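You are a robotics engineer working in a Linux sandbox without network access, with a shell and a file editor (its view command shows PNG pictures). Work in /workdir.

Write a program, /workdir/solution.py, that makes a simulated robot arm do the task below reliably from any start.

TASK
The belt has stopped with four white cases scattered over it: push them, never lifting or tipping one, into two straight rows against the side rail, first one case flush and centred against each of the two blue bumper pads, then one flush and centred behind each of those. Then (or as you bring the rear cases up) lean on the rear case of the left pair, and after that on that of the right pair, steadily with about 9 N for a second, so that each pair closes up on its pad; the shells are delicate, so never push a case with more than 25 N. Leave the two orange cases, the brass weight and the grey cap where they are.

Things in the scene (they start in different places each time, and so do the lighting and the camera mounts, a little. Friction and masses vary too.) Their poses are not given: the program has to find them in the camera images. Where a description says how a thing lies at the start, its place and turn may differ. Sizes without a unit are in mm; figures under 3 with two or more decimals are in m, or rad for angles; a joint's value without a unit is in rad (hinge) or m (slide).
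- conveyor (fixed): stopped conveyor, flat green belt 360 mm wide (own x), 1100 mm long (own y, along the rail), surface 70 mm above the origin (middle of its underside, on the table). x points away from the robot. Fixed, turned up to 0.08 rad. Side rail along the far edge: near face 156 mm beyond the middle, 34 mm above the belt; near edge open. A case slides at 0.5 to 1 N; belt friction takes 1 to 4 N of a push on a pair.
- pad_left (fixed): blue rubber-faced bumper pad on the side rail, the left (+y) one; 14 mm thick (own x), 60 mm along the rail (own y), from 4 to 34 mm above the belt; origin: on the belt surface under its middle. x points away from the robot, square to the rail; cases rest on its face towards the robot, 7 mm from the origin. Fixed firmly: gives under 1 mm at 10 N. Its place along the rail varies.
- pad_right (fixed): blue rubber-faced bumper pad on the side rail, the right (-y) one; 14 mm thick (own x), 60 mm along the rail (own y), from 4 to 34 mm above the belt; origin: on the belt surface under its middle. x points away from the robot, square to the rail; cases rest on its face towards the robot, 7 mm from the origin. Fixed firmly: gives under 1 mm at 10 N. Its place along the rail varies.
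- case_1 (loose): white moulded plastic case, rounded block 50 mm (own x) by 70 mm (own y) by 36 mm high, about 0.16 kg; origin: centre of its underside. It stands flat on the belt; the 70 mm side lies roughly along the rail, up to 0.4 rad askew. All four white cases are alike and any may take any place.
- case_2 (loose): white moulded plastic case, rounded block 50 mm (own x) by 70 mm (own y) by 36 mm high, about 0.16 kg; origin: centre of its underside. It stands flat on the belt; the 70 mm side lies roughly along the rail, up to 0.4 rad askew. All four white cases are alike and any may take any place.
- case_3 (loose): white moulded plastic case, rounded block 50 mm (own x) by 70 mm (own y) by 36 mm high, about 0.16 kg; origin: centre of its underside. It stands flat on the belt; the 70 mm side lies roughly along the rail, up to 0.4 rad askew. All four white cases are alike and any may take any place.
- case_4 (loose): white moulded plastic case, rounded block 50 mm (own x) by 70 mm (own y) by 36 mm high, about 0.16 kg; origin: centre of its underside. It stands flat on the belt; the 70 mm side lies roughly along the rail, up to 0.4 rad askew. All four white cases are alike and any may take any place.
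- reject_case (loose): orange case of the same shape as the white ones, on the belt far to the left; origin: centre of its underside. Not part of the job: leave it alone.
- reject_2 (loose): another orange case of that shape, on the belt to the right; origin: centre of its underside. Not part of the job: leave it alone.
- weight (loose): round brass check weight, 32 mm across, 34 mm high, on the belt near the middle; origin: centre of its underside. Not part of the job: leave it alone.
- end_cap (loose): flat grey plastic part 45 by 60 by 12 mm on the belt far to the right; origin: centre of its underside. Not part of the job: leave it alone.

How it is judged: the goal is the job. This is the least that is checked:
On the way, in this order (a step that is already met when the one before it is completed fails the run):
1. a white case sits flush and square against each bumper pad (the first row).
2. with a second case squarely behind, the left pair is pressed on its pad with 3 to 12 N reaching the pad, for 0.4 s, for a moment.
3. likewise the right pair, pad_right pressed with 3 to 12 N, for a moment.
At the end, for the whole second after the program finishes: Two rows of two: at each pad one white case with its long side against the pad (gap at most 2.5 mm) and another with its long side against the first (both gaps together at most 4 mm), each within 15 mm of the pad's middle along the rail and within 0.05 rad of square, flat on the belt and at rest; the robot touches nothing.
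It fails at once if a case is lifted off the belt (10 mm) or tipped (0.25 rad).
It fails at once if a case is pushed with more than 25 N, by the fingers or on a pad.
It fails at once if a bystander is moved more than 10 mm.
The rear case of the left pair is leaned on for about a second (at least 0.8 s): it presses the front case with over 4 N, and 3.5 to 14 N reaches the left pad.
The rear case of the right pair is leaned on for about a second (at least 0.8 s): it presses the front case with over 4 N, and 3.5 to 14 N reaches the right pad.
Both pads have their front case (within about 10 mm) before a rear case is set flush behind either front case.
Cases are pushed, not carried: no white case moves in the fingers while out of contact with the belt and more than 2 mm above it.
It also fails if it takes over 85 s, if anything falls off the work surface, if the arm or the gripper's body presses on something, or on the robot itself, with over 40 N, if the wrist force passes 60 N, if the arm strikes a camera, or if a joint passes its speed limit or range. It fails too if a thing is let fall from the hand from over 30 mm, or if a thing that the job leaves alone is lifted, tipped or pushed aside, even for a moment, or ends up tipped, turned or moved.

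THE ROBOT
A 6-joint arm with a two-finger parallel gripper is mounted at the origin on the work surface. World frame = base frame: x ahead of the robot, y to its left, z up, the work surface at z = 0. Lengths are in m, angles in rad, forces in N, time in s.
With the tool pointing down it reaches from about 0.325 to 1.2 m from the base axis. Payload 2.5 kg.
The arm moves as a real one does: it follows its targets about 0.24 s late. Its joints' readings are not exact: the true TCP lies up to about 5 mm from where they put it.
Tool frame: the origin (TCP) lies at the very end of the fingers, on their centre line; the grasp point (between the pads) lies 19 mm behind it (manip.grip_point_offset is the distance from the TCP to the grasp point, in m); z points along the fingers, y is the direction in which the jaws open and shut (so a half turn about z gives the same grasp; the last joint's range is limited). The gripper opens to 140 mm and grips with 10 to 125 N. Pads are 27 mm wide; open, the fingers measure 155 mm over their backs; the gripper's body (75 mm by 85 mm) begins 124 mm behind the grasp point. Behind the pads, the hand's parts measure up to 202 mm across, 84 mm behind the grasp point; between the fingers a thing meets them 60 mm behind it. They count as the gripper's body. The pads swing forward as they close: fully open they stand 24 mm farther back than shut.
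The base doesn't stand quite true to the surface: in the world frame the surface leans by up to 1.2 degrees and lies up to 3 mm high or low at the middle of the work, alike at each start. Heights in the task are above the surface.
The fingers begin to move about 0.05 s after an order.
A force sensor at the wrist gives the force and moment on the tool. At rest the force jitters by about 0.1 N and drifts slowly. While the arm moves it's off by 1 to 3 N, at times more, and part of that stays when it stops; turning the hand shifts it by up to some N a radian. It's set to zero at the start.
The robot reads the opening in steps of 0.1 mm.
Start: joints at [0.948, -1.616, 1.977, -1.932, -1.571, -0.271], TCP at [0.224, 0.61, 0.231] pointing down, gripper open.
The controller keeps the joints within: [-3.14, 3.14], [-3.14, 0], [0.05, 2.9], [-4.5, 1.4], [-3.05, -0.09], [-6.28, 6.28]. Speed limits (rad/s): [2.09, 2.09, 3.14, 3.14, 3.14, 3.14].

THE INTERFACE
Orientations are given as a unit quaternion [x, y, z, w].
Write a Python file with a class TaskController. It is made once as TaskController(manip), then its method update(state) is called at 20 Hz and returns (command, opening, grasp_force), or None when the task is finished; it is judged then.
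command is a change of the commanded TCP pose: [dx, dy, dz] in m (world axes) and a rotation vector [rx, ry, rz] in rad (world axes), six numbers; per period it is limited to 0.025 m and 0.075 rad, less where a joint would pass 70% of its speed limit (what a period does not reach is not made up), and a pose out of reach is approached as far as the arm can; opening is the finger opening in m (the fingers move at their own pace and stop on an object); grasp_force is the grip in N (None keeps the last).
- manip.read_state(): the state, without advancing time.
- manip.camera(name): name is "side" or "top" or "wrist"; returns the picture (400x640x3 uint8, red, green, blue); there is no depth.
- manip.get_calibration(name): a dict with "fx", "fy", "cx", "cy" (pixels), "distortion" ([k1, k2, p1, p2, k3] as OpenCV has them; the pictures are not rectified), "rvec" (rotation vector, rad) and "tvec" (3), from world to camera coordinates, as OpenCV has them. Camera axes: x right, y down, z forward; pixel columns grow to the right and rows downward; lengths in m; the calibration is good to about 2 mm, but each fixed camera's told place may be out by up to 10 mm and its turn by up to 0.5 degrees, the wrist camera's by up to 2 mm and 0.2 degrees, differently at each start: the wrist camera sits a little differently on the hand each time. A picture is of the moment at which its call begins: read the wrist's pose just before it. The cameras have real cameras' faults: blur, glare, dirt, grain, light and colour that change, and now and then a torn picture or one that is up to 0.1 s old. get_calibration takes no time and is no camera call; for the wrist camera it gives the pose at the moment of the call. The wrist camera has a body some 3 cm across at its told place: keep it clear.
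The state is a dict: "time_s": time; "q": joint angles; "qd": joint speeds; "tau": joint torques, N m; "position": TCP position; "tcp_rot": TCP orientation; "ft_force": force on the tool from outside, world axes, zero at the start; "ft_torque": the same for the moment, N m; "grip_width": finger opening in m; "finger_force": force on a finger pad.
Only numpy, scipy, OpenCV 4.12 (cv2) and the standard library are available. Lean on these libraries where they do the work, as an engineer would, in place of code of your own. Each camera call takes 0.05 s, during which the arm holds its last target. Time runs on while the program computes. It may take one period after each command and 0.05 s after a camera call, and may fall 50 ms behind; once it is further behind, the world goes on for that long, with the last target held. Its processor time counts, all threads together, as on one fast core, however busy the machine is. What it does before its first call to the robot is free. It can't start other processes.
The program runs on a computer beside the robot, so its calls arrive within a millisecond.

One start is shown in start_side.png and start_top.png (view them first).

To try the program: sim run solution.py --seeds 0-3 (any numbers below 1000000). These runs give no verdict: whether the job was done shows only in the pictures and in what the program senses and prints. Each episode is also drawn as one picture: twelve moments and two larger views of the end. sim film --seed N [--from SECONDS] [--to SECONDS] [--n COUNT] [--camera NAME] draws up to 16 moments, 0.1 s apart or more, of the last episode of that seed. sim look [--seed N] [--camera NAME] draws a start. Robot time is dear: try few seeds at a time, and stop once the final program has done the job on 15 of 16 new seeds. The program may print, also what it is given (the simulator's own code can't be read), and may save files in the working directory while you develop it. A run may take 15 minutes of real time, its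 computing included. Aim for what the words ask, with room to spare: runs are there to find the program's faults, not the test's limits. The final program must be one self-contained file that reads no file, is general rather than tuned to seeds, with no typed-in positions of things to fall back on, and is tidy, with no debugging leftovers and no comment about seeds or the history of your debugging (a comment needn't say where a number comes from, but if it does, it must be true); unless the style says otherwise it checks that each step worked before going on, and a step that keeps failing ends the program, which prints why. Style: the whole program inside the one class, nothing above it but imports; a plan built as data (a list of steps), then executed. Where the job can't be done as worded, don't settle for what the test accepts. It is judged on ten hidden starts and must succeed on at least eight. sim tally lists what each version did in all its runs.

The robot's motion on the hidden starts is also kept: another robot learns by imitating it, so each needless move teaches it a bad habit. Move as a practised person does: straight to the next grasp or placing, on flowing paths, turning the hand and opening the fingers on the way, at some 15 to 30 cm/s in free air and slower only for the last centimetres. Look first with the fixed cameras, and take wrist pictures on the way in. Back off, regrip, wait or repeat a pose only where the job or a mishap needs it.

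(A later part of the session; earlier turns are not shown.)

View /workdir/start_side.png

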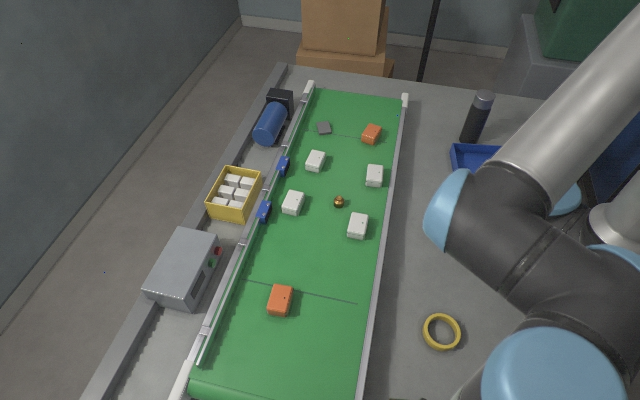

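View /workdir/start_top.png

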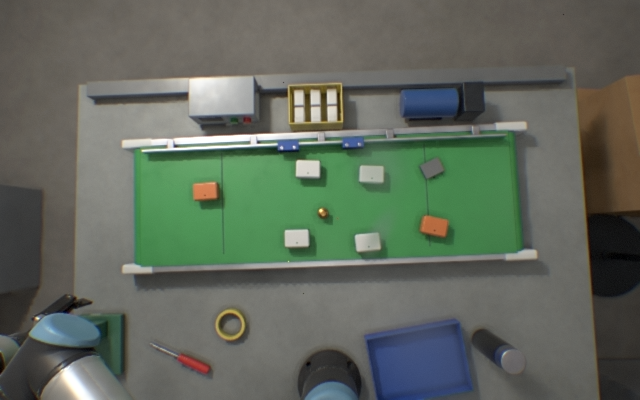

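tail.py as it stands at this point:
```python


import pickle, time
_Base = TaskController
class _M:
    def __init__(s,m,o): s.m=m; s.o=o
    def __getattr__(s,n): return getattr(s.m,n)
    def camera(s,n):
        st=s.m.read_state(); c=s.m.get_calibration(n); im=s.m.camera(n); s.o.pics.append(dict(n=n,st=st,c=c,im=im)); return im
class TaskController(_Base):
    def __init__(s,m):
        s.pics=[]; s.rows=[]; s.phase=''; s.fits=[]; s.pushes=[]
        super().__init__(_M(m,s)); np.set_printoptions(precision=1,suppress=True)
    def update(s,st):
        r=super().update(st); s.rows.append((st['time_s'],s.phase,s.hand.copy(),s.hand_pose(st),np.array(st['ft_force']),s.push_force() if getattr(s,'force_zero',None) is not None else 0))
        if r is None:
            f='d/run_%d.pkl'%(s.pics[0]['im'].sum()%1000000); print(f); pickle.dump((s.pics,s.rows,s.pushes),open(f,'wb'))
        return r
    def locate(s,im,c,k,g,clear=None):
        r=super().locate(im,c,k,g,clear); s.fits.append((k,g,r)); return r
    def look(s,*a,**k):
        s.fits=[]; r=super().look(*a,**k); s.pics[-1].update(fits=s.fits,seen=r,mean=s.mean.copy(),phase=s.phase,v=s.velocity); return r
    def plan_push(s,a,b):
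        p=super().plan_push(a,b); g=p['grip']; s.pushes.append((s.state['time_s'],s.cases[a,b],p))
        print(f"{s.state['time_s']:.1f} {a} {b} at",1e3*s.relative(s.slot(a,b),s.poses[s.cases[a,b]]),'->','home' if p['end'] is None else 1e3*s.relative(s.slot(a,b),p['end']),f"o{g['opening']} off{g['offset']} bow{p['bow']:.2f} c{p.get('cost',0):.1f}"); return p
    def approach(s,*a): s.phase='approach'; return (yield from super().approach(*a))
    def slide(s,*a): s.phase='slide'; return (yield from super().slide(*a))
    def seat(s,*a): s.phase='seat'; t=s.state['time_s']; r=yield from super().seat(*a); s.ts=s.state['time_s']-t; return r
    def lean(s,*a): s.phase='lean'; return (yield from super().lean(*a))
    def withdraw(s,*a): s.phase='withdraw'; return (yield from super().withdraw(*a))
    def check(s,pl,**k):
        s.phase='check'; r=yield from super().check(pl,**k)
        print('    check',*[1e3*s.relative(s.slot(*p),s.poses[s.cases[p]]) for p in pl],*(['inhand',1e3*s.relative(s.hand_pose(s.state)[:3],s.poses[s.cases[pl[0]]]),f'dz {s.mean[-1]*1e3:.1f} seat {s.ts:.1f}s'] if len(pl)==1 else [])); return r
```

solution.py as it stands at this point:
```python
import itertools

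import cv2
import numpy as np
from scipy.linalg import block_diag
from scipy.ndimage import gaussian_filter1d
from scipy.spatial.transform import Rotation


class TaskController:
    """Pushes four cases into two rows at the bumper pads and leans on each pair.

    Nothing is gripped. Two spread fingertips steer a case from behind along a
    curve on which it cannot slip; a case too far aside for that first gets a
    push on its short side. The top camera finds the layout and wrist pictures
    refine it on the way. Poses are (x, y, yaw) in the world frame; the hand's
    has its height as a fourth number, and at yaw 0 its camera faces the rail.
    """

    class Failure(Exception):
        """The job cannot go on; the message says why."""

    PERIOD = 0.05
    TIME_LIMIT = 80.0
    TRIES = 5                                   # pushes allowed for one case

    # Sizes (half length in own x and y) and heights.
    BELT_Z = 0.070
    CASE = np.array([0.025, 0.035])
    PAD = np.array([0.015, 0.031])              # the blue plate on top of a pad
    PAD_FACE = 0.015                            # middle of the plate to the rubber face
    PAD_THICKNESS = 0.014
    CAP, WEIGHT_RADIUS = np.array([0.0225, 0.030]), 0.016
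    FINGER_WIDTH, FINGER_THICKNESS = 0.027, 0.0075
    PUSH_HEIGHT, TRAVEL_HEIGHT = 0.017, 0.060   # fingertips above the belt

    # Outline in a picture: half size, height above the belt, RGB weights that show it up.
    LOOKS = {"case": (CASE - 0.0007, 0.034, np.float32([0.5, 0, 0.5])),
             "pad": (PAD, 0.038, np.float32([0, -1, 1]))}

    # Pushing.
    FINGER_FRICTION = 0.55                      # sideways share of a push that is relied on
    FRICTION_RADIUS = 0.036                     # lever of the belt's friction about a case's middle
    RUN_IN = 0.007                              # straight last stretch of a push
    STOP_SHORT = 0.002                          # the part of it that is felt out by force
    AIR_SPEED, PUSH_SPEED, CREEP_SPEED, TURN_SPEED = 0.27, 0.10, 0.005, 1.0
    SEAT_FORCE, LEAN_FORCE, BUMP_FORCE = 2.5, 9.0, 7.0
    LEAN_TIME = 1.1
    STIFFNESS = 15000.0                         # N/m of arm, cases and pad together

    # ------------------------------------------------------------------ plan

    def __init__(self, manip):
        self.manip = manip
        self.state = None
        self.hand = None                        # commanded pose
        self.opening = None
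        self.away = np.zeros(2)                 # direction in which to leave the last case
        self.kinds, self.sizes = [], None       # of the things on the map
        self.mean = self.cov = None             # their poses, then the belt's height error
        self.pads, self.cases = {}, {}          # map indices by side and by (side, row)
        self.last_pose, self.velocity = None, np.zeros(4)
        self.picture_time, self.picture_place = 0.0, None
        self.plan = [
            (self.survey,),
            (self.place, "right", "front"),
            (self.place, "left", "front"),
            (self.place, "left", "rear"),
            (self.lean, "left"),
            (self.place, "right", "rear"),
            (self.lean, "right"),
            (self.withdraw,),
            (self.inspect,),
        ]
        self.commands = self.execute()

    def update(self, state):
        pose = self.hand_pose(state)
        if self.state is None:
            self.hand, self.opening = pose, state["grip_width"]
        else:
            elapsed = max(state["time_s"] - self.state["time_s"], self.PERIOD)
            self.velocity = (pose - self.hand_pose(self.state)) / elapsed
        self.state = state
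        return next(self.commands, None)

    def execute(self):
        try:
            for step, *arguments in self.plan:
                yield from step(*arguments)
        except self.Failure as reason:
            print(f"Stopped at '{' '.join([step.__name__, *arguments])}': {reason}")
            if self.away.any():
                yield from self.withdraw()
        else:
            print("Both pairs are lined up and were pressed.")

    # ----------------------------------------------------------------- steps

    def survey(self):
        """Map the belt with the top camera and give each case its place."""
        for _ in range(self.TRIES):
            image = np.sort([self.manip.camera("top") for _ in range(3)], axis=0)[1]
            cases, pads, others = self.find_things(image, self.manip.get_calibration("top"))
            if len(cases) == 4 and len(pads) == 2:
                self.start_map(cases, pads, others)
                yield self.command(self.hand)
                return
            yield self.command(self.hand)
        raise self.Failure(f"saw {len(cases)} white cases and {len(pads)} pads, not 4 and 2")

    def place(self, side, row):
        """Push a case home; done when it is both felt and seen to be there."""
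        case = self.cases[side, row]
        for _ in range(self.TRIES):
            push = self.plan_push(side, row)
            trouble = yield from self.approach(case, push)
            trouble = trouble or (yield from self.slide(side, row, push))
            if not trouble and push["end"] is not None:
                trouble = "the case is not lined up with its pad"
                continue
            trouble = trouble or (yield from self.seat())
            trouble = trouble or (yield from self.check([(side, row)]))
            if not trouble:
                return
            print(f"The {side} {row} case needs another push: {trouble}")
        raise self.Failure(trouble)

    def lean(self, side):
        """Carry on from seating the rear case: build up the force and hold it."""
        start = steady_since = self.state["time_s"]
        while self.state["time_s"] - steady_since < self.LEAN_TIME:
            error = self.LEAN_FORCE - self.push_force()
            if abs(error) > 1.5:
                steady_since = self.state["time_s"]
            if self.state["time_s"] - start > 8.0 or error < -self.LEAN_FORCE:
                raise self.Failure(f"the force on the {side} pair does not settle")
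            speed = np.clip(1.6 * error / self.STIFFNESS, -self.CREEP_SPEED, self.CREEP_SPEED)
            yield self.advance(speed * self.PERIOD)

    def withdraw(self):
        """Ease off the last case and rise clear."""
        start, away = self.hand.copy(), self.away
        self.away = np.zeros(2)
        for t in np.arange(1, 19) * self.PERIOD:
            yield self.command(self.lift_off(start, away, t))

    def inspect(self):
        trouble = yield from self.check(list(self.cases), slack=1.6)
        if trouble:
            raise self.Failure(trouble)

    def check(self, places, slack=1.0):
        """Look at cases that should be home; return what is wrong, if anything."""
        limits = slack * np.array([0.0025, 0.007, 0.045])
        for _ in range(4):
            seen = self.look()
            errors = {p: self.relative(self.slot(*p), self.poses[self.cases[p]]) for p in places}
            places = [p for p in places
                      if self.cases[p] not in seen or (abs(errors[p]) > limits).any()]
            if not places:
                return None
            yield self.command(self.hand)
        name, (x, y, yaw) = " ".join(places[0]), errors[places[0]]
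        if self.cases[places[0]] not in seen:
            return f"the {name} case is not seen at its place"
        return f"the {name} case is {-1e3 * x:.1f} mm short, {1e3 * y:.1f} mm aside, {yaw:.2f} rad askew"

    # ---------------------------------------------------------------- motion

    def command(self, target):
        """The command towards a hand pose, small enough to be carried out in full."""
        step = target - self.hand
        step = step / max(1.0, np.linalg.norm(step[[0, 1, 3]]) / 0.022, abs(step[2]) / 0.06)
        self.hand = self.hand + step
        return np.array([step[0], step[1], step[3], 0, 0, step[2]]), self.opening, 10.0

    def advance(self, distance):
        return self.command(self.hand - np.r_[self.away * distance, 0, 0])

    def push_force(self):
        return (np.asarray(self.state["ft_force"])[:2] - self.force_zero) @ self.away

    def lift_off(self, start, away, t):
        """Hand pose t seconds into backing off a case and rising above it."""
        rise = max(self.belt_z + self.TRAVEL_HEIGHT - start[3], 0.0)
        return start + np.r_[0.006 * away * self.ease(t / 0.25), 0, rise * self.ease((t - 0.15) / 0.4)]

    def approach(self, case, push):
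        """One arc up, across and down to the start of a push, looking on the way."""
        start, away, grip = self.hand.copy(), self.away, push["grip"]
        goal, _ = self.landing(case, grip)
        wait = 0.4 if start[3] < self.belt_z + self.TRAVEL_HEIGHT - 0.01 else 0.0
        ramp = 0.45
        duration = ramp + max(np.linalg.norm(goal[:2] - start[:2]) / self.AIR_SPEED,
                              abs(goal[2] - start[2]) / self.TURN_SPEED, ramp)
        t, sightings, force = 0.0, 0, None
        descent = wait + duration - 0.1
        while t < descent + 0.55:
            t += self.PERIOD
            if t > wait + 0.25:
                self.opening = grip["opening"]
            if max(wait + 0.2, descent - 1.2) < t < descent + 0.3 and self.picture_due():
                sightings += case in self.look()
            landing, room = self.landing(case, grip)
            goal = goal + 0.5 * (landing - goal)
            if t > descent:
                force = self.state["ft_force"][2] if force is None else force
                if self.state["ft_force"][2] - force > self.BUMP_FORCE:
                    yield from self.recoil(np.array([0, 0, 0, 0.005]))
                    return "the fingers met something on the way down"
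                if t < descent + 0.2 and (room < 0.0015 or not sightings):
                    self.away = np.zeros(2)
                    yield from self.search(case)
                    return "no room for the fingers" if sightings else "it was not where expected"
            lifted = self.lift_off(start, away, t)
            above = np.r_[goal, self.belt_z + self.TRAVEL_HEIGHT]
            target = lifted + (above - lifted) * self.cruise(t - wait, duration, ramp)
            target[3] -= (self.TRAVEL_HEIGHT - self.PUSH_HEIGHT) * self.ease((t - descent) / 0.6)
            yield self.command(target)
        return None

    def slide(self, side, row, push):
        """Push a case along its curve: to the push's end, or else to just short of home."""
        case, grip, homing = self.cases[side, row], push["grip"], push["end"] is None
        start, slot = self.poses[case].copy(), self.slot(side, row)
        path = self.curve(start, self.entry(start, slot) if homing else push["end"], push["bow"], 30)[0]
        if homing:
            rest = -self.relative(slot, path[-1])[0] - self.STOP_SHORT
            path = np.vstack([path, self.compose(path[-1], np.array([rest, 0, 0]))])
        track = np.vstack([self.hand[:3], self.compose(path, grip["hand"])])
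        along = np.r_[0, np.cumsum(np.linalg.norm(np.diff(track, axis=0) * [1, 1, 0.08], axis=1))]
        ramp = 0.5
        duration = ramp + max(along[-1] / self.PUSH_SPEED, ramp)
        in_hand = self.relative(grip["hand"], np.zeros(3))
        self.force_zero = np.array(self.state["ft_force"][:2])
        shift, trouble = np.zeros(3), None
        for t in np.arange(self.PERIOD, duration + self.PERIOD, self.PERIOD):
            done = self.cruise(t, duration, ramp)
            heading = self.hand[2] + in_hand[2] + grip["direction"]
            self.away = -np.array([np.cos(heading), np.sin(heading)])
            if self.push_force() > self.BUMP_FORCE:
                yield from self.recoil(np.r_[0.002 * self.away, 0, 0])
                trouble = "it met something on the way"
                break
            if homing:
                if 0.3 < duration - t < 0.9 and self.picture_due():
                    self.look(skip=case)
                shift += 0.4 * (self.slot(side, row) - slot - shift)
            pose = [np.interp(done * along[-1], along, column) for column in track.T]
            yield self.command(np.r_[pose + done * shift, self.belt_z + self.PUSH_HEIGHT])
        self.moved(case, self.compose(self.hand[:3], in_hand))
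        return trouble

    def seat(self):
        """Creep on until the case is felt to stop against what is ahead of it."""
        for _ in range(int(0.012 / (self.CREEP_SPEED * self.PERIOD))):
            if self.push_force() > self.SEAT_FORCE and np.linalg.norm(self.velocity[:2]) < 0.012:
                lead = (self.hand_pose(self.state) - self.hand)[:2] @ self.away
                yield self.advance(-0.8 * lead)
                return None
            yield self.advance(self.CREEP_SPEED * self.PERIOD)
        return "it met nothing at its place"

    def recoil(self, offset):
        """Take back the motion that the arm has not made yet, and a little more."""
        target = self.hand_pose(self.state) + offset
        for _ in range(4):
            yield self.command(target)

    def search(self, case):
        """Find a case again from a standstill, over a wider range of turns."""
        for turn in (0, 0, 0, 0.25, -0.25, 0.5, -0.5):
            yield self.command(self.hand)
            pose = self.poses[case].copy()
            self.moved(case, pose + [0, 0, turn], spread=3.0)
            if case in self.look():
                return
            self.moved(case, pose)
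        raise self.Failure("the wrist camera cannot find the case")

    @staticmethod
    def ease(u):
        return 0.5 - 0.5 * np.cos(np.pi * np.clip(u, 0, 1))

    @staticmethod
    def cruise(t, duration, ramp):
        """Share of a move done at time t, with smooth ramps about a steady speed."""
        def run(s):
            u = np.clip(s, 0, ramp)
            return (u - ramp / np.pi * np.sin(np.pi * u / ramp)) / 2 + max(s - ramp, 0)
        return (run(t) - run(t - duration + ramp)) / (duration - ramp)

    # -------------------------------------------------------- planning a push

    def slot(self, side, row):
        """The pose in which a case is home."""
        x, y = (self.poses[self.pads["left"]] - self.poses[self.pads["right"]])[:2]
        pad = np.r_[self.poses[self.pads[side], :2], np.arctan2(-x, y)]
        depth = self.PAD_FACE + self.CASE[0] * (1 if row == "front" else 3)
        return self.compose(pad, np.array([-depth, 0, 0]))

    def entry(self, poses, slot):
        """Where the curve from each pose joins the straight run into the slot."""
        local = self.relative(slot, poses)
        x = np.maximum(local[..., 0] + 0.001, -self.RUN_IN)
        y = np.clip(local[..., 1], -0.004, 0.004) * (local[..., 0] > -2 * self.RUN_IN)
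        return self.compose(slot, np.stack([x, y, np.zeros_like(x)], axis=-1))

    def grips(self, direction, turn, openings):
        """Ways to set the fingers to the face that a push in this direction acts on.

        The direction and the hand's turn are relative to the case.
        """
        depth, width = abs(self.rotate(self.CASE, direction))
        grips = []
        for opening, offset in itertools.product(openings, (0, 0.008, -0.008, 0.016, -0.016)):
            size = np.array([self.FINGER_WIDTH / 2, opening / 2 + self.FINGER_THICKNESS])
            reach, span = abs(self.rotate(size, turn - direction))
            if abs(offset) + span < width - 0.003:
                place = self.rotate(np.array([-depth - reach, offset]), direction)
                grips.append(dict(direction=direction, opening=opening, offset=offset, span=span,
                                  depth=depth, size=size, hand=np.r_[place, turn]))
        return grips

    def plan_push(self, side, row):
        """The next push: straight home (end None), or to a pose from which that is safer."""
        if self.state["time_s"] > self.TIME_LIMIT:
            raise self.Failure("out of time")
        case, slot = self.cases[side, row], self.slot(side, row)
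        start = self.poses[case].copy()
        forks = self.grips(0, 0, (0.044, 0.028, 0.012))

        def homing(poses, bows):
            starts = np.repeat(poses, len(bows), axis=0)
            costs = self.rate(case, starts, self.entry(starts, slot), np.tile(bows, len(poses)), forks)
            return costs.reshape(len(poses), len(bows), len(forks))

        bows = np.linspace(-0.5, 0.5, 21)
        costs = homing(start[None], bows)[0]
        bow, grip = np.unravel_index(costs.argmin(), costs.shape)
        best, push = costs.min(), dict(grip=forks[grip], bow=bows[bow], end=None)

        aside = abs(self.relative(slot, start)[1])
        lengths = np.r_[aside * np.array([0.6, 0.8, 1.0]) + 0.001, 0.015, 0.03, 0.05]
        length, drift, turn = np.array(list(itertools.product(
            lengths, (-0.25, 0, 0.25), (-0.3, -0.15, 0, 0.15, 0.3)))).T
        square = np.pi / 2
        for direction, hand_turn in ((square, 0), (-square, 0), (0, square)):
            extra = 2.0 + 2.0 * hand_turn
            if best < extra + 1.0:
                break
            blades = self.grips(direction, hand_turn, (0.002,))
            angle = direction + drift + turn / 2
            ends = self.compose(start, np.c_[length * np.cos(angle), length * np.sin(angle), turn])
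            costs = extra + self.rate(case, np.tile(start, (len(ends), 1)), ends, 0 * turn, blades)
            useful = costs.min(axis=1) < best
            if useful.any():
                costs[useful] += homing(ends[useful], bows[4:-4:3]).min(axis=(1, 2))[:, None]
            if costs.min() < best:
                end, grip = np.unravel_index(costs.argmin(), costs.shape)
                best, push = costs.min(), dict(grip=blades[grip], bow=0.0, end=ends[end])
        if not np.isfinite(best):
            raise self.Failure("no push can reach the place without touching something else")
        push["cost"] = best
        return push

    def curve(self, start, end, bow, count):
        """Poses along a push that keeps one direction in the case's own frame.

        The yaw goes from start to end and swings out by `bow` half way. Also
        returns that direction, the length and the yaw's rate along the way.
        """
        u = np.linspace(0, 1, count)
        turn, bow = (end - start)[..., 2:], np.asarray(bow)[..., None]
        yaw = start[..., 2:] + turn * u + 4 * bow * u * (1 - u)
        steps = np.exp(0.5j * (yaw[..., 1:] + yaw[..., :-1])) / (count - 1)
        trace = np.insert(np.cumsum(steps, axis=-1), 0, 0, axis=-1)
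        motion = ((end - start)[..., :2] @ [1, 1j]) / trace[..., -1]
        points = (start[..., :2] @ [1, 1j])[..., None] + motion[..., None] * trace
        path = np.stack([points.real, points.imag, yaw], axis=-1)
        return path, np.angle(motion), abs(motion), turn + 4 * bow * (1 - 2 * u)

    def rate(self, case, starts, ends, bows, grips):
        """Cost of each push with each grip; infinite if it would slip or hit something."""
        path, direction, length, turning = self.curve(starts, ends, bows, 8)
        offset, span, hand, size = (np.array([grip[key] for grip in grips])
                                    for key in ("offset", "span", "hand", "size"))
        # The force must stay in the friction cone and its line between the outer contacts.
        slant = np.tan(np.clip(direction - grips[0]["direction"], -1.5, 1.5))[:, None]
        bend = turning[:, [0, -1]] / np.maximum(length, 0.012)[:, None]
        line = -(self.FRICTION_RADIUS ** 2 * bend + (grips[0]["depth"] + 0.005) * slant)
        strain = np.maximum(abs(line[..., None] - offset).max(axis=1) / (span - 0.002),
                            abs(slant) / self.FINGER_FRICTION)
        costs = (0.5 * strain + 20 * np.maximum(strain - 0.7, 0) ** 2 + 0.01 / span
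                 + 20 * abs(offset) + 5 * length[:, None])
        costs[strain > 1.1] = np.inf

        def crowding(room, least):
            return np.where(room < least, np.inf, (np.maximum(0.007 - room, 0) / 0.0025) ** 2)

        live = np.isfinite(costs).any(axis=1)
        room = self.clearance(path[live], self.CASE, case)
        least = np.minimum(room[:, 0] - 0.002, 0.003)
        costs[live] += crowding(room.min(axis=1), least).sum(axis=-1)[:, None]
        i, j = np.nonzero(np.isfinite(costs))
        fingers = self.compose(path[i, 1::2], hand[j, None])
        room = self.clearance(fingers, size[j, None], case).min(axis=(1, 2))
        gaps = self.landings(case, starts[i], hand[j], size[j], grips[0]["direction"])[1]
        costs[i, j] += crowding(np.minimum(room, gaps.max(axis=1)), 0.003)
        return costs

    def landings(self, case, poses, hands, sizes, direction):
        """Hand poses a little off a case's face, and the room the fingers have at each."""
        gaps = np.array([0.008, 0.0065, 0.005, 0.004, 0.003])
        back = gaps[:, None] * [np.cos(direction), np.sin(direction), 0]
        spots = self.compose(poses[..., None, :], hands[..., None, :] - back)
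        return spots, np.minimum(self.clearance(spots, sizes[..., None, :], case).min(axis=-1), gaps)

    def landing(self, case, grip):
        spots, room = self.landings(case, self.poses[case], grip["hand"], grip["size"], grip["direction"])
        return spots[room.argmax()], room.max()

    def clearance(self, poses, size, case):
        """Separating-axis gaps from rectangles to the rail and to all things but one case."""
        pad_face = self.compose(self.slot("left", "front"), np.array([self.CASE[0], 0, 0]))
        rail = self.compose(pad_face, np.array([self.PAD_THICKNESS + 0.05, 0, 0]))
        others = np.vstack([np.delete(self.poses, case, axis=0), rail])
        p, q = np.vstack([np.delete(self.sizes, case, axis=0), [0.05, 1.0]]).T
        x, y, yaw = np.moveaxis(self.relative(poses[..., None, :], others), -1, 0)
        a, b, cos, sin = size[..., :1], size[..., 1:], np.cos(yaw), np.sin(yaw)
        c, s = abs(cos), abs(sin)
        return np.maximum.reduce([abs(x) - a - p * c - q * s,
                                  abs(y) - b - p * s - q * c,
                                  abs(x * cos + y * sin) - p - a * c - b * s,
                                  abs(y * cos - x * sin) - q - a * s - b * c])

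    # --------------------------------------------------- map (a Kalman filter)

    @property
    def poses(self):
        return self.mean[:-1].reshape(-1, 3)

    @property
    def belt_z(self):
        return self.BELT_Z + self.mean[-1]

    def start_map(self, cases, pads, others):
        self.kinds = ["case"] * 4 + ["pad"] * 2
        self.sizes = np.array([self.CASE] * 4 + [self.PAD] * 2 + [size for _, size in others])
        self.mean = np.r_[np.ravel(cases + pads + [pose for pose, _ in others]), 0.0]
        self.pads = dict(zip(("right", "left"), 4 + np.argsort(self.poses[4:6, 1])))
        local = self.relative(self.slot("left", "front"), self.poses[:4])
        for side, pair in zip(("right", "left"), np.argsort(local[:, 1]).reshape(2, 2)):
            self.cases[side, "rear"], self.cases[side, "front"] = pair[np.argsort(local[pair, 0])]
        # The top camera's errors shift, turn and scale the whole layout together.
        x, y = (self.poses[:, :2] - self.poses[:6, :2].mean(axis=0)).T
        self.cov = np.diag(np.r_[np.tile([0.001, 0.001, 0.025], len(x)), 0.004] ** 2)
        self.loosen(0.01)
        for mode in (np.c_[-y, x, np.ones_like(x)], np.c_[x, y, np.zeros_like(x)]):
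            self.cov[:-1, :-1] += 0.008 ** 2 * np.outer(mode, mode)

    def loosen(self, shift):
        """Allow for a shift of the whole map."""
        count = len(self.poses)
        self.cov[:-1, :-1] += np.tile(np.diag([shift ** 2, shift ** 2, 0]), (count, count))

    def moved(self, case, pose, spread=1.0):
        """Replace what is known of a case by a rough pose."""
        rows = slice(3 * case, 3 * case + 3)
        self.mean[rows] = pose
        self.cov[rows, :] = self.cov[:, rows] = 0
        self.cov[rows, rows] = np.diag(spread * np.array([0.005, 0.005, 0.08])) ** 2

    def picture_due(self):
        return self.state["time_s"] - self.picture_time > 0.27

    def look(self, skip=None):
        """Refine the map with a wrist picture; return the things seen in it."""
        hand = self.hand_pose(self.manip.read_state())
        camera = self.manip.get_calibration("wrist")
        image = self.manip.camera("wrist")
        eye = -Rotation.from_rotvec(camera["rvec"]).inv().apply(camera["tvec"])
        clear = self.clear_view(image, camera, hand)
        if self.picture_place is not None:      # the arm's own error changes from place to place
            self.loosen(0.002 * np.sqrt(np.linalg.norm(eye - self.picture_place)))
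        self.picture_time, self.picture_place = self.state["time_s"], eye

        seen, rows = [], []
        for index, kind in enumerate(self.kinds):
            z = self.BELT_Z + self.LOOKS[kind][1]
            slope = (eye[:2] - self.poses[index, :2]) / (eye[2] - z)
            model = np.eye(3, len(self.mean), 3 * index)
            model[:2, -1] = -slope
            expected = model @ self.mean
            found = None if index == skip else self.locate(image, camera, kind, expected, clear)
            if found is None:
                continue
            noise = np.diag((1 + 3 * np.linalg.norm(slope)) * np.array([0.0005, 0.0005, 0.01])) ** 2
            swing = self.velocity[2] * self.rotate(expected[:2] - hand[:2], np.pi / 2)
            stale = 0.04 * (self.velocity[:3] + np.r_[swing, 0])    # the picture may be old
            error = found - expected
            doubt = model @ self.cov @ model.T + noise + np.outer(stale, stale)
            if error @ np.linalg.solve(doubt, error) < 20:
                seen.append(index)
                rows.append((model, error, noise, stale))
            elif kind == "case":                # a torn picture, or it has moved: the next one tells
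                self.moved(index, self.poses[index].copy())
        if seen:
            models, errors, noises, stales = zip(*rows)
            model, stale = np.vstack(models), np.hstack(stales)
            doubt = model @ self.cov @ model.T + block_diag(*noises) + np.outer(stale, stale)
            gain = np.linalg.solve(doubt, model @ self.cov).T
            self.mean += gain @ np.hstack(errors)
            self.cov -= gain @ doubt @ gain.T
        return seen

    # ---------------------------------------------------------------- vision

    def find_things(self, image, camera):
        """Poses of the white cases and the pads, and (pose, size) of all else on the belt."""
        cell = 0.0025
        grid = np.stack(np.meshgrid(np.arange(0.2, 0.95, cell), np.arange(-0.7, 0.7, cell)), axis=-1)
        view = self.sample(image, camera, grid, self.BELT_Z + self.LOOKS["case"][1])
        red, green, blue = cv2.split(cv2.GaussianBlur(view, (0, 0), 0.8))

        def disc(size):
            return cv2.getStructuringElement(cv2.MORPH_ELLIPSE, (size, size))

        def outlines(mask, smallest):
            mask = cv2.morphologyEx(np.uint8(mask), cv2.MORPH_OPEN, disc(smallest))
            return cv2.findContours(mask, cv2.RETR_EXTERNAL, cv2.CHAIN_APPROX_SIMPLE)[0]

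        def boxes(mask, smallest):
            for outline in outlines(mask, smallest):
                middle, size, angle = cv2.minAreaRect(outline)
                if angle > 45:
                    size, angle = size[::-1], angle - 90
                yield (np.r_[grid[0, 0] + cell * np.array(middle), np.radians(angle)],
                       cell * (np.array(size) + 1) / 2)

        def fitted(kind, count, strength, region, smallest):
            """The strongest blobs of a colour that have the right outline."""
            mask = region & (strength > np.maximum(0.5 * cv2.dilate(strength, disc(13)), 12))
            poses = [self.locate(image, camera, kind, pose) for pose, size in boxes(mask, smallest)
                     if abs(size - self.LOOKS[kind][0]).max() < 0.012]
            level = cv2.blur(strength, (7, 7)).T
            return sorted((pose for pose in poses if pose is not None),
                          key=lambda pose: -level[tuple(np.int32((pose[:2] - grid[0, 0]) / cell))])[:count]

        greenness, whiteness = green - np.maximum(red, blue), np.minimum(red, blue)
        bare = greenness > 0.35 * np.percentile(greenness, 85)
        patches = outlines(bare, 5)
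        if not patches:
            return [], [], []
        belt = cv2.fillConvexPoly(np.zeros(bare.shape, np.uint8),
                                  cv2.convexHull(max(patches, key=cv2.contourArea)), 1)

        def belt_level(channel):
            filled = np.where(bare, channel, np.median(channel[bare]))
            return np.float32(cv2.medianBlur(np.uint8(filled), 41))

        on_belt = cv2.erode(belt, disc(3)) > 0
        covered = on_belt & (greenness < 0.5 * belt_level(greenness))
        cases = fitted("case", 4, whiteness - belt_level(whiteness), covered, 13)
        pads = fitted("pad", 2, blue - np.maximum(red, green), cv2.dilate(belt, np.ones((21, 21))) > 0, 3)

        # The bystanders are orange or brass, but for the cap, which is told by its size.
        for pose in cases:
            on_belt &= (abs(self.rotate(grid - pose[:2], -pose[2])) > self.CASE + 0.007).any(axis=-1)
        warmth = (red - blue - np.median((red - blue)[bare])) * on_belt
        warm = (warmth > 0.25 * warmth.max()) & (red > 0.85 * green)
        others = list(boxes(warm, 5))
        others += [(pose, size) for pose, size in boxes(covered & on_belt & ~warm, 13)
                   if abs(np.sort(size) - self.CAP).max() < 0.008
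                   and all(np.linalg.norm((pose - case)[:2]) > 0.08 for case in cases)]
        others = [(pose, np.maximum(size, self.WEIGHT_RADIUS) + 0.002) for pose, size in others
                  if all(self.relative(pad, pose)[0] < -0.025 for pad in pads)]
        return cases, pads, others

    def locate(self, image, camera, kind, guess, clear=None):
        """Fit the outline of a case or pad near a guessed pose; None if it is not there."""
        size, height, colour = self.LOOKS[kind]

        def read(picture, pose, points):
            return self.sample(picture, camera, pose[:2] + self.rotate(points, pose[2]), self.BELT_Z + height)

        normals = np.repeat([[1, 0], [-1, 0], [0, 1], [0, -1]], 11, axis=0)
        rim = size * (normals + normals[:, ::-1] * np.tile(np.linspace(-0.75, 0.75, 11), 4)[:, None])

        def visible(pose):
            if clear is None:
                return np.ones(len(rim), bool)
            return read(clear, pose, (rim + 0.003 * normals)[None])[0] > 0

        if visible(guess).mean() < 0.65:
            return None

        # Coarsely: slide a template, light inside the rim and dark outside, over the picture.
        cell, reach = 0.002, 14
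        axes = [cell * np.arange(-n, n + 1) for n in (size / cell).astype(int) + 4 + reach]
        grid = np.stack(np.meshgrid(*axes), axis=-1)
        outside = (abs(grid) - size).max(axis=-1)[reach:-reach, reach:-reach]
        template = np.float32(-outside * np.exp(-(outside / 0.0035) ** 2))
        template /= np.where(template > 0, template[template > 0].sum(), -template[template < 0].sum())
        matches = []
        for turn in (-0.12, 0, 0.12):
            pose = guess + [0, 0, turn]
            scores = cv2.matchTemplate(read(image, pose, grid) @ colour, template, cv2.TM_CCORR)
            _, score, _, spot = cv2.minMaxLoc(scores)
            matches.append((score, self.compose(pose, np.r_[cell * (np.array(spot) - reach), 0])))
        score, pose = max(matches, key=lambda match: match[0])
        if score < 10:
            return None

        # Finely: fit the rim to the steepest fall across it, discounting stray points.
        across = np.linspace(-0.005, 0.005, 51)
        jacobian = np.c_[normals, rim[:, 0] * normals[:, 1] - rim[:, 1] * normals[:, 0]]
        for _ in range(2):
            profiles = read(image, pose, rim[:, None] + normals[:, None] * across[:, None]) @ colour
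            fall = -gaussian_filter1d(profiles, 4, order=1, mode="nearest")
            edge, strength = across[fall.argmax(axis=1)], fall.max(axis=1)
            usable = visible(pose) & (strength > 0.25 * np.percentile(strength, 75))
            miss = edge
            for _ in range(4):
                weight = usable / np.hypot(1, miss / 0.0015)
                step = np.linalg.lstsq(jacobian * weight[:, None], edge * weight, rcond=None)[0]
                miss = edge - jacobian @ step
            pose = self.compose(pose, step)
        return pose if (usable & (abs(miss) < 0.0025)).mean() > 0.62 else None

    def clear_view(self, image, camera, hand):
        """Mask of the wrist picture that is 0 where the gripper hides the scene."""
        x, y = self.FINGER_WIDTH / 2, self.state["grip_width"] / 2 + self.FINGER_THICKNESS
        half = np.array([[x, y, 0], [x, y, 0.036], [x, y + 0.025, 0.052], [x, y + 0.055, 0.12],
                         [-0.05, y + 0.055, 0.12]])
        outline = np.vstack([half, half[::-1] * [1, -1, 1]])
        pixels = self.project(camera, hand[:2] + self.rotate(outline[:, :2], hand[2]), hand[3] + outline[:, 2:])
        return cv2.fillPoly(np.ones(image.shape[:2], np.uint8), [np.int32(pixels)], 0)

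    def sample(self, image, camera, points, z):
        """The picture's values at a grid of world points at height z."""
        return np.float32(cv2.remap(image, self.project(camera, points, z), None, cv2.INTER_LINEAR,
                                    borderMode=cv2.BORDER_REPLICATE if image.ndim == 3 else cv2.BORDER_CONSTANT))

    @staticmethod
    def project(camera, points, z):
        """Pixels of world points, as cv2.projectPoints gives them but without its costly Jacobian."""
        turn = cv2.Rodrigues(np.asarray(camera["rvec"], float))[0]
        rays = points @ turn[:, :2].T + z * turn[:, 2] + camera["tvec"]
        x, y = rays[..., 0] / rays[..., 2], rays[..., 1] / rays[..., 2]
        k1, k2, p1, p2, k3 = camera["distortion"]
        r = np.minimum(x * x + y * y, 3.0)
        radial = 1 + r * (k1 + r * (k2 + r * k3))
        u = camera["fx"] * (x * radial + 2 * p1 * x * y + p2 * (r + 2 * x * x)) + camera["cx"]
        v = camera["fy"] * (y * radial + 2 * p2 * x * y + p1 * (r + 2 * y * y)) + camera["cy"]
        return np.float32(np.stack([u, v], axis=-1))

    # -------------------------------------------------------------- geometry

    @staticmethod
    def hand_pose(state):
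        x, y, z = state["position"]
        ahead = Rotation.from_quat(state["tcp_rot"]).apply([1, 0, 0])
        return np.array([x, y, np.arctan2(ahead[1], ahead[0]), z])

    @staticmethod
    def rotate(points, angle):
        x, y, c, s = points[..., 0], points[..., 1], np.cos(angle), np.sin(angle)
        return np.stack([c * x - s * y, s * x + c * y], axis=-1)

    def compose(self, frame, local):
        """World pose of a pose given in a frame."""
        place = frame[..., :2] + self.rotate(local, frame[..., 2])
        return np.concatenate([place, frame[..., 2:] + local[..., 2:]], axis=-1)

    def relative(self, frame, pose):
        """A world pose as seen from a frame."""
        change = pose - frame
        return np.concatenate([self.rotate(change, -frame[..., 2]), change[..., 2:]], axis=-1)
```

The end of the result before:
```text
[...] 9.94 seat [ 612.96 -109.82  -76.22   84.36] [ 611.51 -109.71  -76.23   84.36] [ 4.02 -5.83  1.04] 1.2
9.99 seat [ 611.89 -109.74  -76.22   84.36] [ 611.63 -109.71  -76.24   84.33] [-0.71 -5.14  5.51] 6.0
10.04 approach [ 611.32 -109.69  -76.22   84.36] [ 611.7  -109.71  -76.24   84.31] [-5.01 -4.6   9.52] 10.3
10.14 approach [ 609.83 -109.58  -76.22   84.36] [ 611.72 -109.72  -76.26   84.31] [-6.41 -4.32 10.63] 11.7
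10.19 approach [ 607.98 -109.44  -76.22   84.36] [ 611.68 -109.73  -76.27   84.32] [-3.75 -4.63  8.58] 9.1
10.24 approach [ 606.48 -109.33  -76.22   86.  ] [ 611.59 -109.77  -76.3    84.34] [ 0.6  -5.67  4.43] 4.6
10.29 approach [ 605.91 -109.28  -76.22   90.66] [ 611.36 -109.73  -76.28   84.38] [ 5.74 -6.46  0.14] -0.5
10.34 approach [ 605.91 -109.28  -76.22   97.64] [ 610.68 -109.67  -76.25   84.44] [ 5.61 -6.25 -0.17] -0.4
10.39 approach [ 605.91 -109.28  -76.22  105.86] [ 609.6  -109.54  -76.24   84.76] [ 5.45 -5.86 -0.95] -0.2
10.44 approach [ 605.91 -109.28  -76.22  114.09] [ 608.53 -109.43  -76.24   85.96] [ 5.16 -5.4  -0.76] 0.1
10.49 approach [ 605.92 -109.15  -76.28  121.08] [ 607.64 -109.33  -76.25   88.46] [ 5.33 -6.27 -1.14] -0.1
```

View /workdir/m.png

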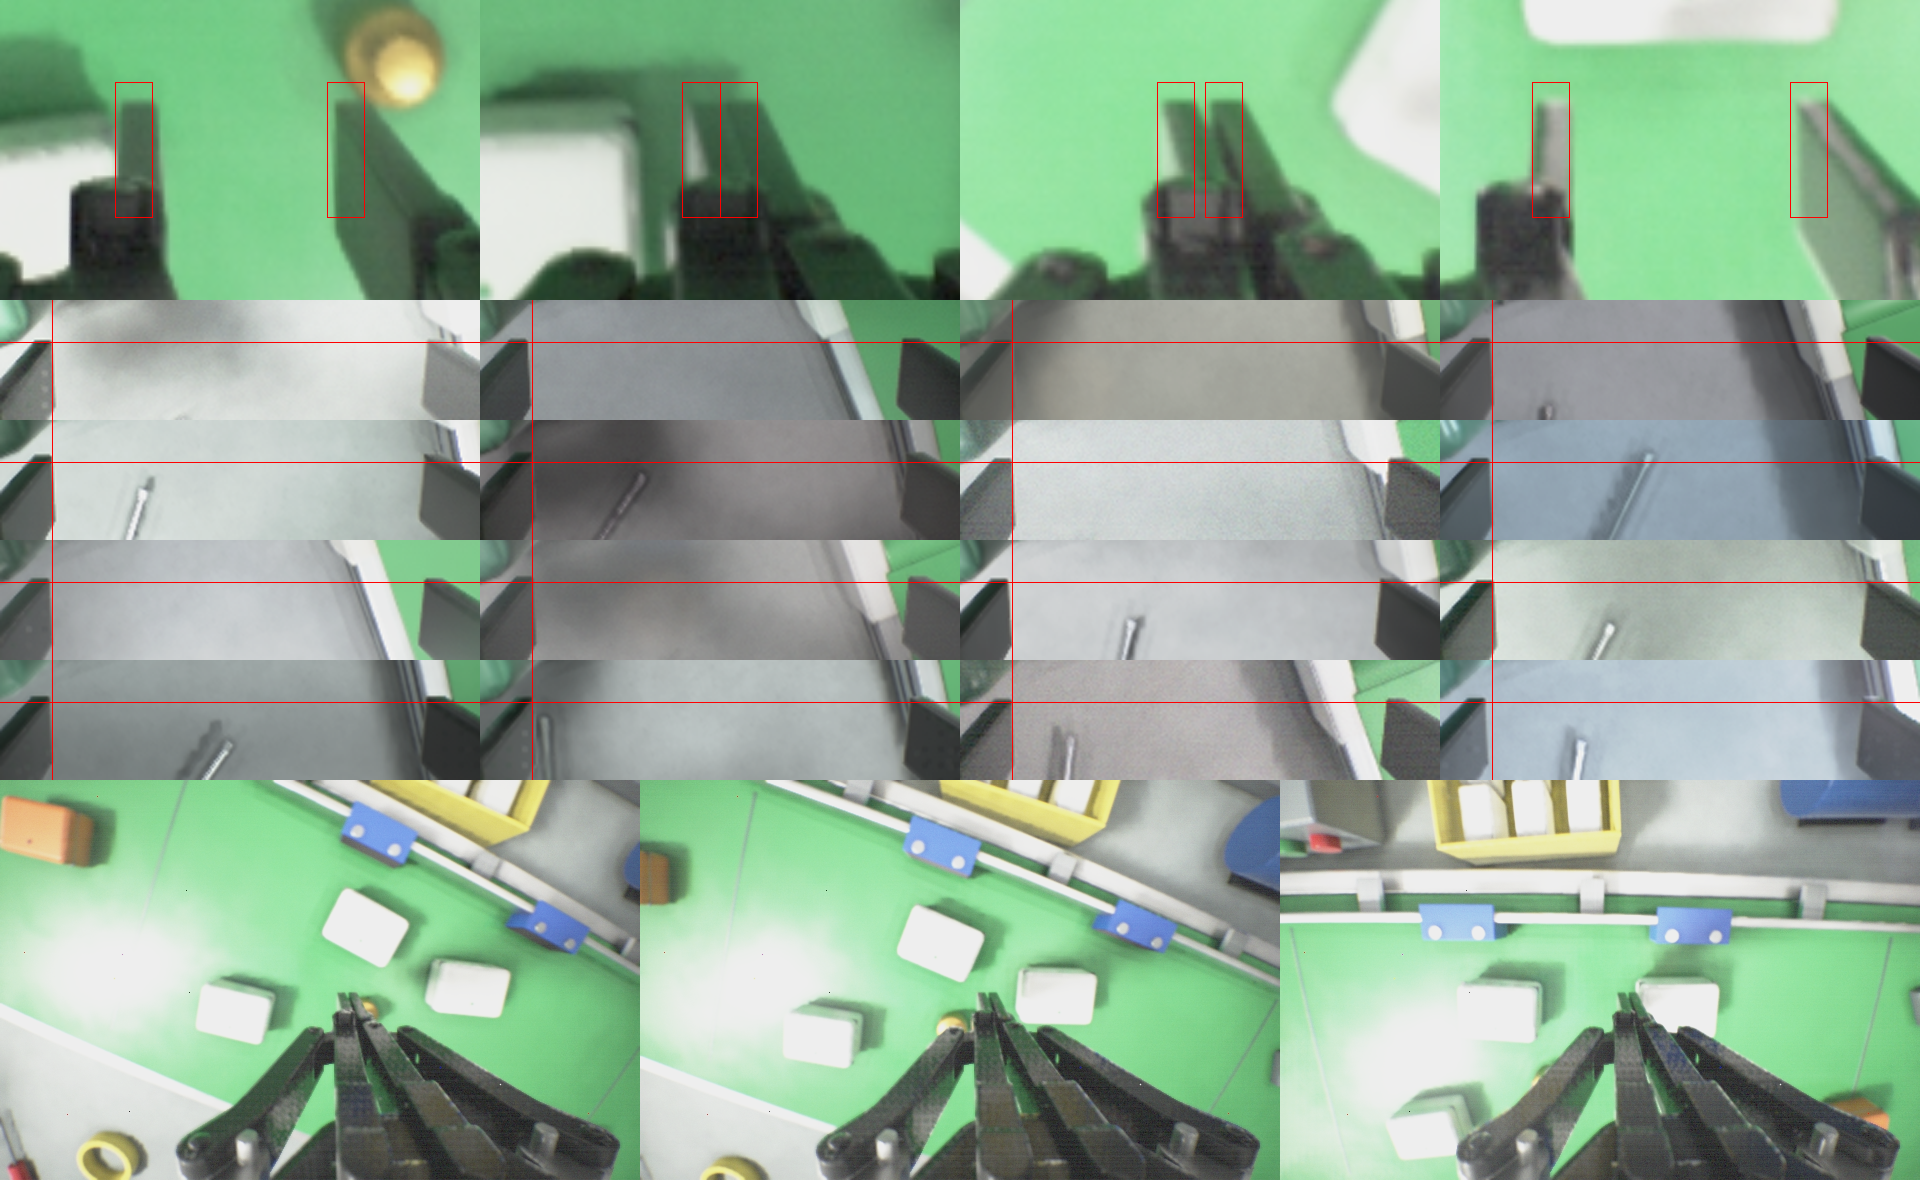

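```bash
cd /workdir; python3 - <<'E'
s=open('solution.py').read()
def rep(a,b):
    global s
    assert s.count(a)==1,(s.count(a),a); s=s.replace(a,b)
def between(a,b,new):
    global s
    i=s.index(a); j=s.index(b,i); s=s[:i]+new+s[j:]
rep("import itertools\n","import itertools\nfrom collections import deque\n")
rep("PAD_FACE = 0.015 ","PAD_FACE = 0.0155")
between("    STOP_SHORT =","    # ------------------------------------------------------------------ plan",'''    STOP_SHORT = 0.0022                         # the part of it that is felt out by force
    AIR_SPEED, PUSH_SPEED, CREEP_SPEED, TURN_SPEED = 0.27, 0.10, 0.0035, 1.0
    SLIDE_FORCE, SEAT_FORCE, BUMP_FORCE, LEAN_FORCE = 0.75, 2.0, 6.0, 9.0
    LEAN_TIME = 1.1
    LEAN_GAIN, RELIEF_GAIN = 1.5e-4, 1.0e-4     # m/s per N, along the push and upward

''')
between("        self.last_pose, self.velocity","        self.plan = [",'''        self.velocity = np.zeros(4)
        self.forces = deque(maxlen=10)          # the latest wrist force readings
        self.force_zero = None                  # the reading without load, taken when seating
        self.tip_scores = 0.0                   # evidence for where the wrist camera sees the fingertips
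        self.picture_time, self.picture_place = 0.0, None
''')
rep("        self.state = state\n","        self.state = state\n        self.forces.append(np.array(state[\"ft_force\"]))\n")
rep("self.approach(case, push)","self.approach(side, row, push)")
rep("""        case = self.cases[side, row]
        for _ in range(self.TRIES):""","        for _ in range(self.TRIES):")
between("    def lean(","    def withdraw(",'''    def lean(self, side):
        """Carry on from seating the rear case: build up the force and hold it.

        The arm flexes downward under the load, so the hand rises a hair to keep
        from pinning the case to the belt, which would take force from the pad.
        """
        start = steady_since = self.state["time_s"]
        ceiling = self.hand[3] + 0.0015
        while self.state["time_s"] - steady_since < self.LEAN_TIME:
            force = self.forces[-1] - self.force_zero
            error = self.LEAN_FORCE - force[:2] @ self.away
            if abs(error) > 1.2:
                steady_since = self.state["time_s"]
            if self.state["time_s"] - start > 8.0 or error < -self.LEAN_FORCE:
                raise self.Failure(f"the force on the {side} pair does not settle")
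            speed = np.r_[-self.LEAN_GAIN * error * self.away, 0, self.RELIEF_GAIN * (force[2] - 0.5)]
            target = self.hand + speed * self.PERIOD
            yield self.command(np.r_[target[:3], min(target[3], ceiling)])

''')
rep("[0.0025, 0.007, 0.045]","[0.0022, 0.008, 0.045]")
between("    def push_force(","    def lift_off(",'''    def force_baseline(self):
        """The reading of a moment ago; the sensor's own zero wanders as the arm moves."""
        return np.median(list(self.forces)[:-2], axis=0)

    def force_rise(self):
        return self.forces[-1] - self.force_baseline()

''')
between("    def approach(","        wait = 0.4",'''    def approach(self, side, row, push):
        """One arc up, across and down to the start of a push, looking on the way."""
        case, grip = self.cases[side, row], push["grip"]
        start, away = self.hand.copy(), self.away
        goal, _ = self.landing(case, grip)
''')
between("        t, sightings, force","            lifted = ",'''        descent = wait + duration - 0.1
        self.away, seen = np.zeros(2), False
        for t in np.arange(self.PERIOD, descent + 0.6, self.PERIOD):
            if t > wait + 0.25:
                self.opening = grip["opening"]
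            urgent = t > descent and not seen
            if max(wait + 0.2, descent - 1.2) < t < descent + 0.3 and self.picture_due(urgent):
                seen |= case in self.look()
            landing, room = self.landing(case, grip)
            goal = goal + 0.5 * (landing - goal)
            if 0.25 < t - descent <= 0.31:      # the last moment above the cases
                change = self.relative(self.slot(side, row), self.poses[case]) - push["start"]
                if not seen:
                    yield from self.search(case)
                if not seen or (abs(change) > [0.01, 0.01, 0.17]).any():
                    return "it was not where expected"
                if room < 0.002:
                    return "no room for the fingers"
            if t > descent and self.force_rise()[2] > self.BUMP_FORCE:
                yield from self.recoil(np.array([0, 0, 0, 0.005]))
                return "the fingers met something on the way down"
''')
between("        path = self.curve(start, self.entry","        if homing:\n            rest",'''        end = self.entry(start, slot) if homing else self.compose(slot, push["end"])
        path = self.curve(start, end, push["bow"], 30)[0]
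''')
rep('''        self.force_zero = np.array(self.state["ft_force"][:2])\n''','')
between("            if self.push_force() > self.BUMP","                trouble = \"it met",'''            force = self.force_rise()
            if max(force[:2] @ self.away, force[2]) > self.BUMP_FORCE:
                yield from self.recoil(np.r_[0.002 * self.away, 0, 0.002])
''')
between("        for _ in range(int(0.012","    def recoil(",'''        for _ in range(int(0.008 / (self.CREEP_SPEED * self.PERIOD))):
            creeping = np.linalg.norm(self.velocity[:2]) < 3 * self.CREEP_SPEED
            if self.force_rise()[:2] @ self.away > (self.SEAT_FORCE if creeping else self.BUMP_FORCE):
                self.force_zero = self.force_baseline() - np.r_[self.SLIDE_FORCE * self.away, 0]
                lead = (self.hand_pose(self.state) - self.hand)[:2] @ self.away
                yield self.advance(0.0003 - lead)   # the arm lags: leave only a light preload
                return None
            yield self.advance(self.CREEP_SPEED * self.PERIOD)
        return "it met nothing at its place"

''')
rep("dict(grip=blades[grip], bow=0.0, end=ends[end])","dict(grip=blades[grip], bow=0.0, end=self.relative(slot, ends[end]))")
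rep('''        push["cost"] = best\n        return push''','''        return dict(push, start=self.relative(slot, start))''')
rep('''or to a pose from which that is safer."""''','''or to a pose from which that is safer.

        Its start and end are given relative to the slot.
        """''')
between("    def picture_due(","    def look(",'''    def picture_due(self, urgent=False):
        return self.state["time_s"] - self.picture_time > (0.12 if urgent else 0.27)

''')
between("        eye = -Rotation","        self.picture_time, self.picture_place = self.state",'''        camera = self.true_up(image, camera, hand)
        eye, clear = self.eye(camera), self.clear_view(image, camera, hand)
        if self.picture_place is not None:      # the arm's and the camera's errors vary with the place
            travel = np.linalg.norm(eye - self.picture_place)
            self.loosen(0.002 * np.sqrt(travel))
            self.cov += travel * np.diag(np.r_[np.tile([0.001, 0.001, 0.01], len(self.poses)), 0.004] ** 2)
''')
rep("if visible(guess).mean() < 0.65:","if visible(guess).mean() < 0.55:")
rep("        return pose if (usable & (abs(miss) < 0.0025)).mean() > 0.62 else None\n",'''        good = usable & (abs(miss) < 0.0025)
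        enough = good.mean() > max(0.5, 0.62 * visible(pose).mean())
        return pose if enough and good.reshape(2, -1).sum(axis=1).min() >= 5 else None
''')
between("    def clear_view(","        outline = np.vstack",'''    def true_up(self, image, camera, hand):
        """Shift the wrist camera's told place so that it sees the fingertips where they are."""
        cell, reach = 0.0004, 20
        inner = self.state["grip_width"] / 2
        outer = inner + self.FINGER_THICKNESS
        grid = np.stack(np.meshgrid(np.arange(-0.006, 0.026, cell),
                                    np.arange(-outer - 0.016, outer + 0.016, cell)), axis=-1)
        eye = self.eye(camera) - hand[[0, 1, 3]]
        below = self.rotate(eye, -hand[2])
        shape = np.zeros(grid.shape[:2], np.float32)
        for sign in (1, -1):
            tip = np.array(list(itertools.product((-0.5, 0.5), (inner, outer)))) * [self.FINGER_WIDTH, sign]
            corners = np.vstack([tip, below + 1.2 * (tip - below)])     # the finger rises towards the camera
            cv2.fillConvexPoly(shape, cv2.convexHull(np.int32(np.round((corners - grid[0, 0]) / cell))), 1)
        template = (cv2.GaussianBlur(shape, (0, 0), 4) - shape)[reach:-reach, reach:-reach]
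        view = self.sample(image, camera, hand[:2] + self.rotate(grid, hand[2]), hand[3])
        self.tip_scores += cv2.matchTemplate(view @ np.float32([-0.5, 1.5, -0.5]), template, cv2.TM_CCOEFF)
        error = cell * (np.array(cv2.minMaxLoc(self.tip_scores)[3]) - reach)
        shift = Rotation.from_rotvec(camera["rvec"]).apply(np.r_[self.rotate(error, hand[2]), 0])
        return dict(camera, tvec=camera["tvec"] + shift)

    def clear_view(self, image, camera, hand):
        """Mask of the wrist picture that is 0 where the gripper hides the scene."""
        x, inner = self.FINGER_WIDTH / 2, self.state["grip_width"] / 2
        y = inner + self.FINGER_THICKNESS
        half = np.array([[-x, inner, 0], [x, inner, 0], [x, y, 0], [x, y, 0.036], [x, y + 0.02, 0.06],
                         [x, y + 0.045, 0.12], [-0.05, y + 0.055, 0.12]])
''')
rep("    @staticmethod\n    def project(",'''    @staticmethod
    def eye(camera):
        return -Rotation.from_rotvec(camera["rvec"]).inv().apply(camera["tvec"])

    @staticmethod
    def project(''')
rep("            if self.away.any():\n","            if self.hand[3] < self.BELT_Z + self.TRAVEL_HEIGHT - 0.01:\n")
open('solution.py','w').write(s)

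s=open('tail.py').read()
rep("s.push_force() if getattr(s,'force_zero',None) is not None else 0","(s.forces[-1]-s.force_zero)[:2]@s.away if s.force_zero is not None else 0")
rep("    def locate(","    def true_up(s,*a):\n        c=super().true_up(*a); s.pics[-1]['c0']=s.pics[-1]['c']; s.pics[-1]['c']=c; s.pics[-1]['tip']=.4*(np.array(cv2.minMaxLoc(s.tip_scores)[3])-20); return c\n    def locate(")
rep("seat {s.ts:.1f}s'","seat {s.ts:.1f}s tip',s.pics[-1]['tip']")
rep(" c{p.get('cost',0):.1f}"," room{s.landing(s.cases[a,b],g)[1]*1e3:.0f}")
rep("s.phase='lean'; return (yield from super().lean(*a))","""
        s.phase='lean'; n=len(s.rows); yield from super().lean(*a); f=np.array([r[5] for r in s.rows[n:]])
        print(f'    lean {len(f)*.05:.1f}s max {f.max():.1f} last second {f[-20:].min():.1f}..{f[-20:].max():.1f}',s.forces[-1]-s.force_zero)""")
open('tail.py','w').write(s)
E
python3 - <<'E'
import sys; sys.path.insert(0,'/workdir')
import pickle,numpy as np,cv2
from solution import TaskController as T
P,rows,_=pickle.load(open('/workdir/d/run_115718.pkl','rb'))
t=T(None)
for p in [p for p in P if p['n']=='wrist'][::3]:
    t.state=p['st'];t.tip_scores=0;t.true_up(p['im'],p['c'],t.hand_pose(p['st']));print(.4*(np.array(cv2.minMaxLoc(t.tip_scores)[3])-20),end='')
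E
cat solution.py tail.py > dev.py; sim run dev.py --seeds 1
```

```text
[-4.4 -0.4][-4.  0.][-4.4 -0.8][-4.8 -0.8][-6.  -0.8][-4.4 -1.2][-4.4 -0.4][-4.8 -0.8][-6.8 -0.8][-4.8 -0.8][-5.2 -0.8][-4.4 -0.8][-6.4 -0.8][-4.4 -0.8][-4.8 -0.8][-4.8 -0.8][-4.4 -0.8][-6.  -0.8]seed 1: ran (36.53 s, 0.13 s of it while the program computed)
  peaks (forces smoothed over 0.04 s; joint_speed as a share of its limit): {'wrist_N': 13.86, 'joint_speed': 0.28}
  printed:
    0.3 right front at [ -48.6  -30.5 -286.8] -> [-680.1  101.6  -58.5] o0.002 off0 bow0.00 room8
    5.6 right front at [-36.7  -1.3  13.2] -> home o0.044 off0 bow0.00 room8
        check [-1.1  0.5 -0.2] inhand [37.2  0.4 -0.1] dz -2.8 seat 1.1s tip [-4.   1.2]
    9.8 left front at [-74.6 -47.1 -66.9] -> [-725.6  -81.3 -140. ] o0.002 off0 bow0.00 room8
    12.9 left front at [-71.3   2.8 -66.9] -> home o0.044 off0 bow0.00 room8
        check [-0.6  0.5 -0.1] inhand [38.1  0.3 -0.4] dz -2.8 seat 1.1s tip [-4.4  1.2]
    17.3 left rear at [-141.1   -9.5  427.6] -> home o0.044 off0 bow0.00 room8
        check [0.1 1.7 9.7] inhand [38.3  1.2  9.7] dz -2.3 seat 1.1s tip [-4.4  1.2]
        lean 3.4s max 10.2 last second 7.9..8.6 [-8.6 -0.8  1.3]
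    26.4 right rear at [-102.4   33.3   74.6] -> home o0.044 off0 bow-0.10 room8
        check [-0.4 -0.4 20.5] inhand [38.3 -0.7 20. ] dz -2.8 seat 0.9s tip [-4.4  1.2]
        lean 2.7s max 8.8 last second 7.8..8.6 [-8.4 -1.6  1.2]
        check [ 0.  -0.4  9.2] [0.2 0.5 5.1] [0.4 1.6 4. ] [ 1.4  0.5 -0.2]
    Both pairs are lined up and were pressed.
    d/run_569282.pkl
seed 1 drawn, picture: /workdir/pics/film_4_1.png
1 run
```

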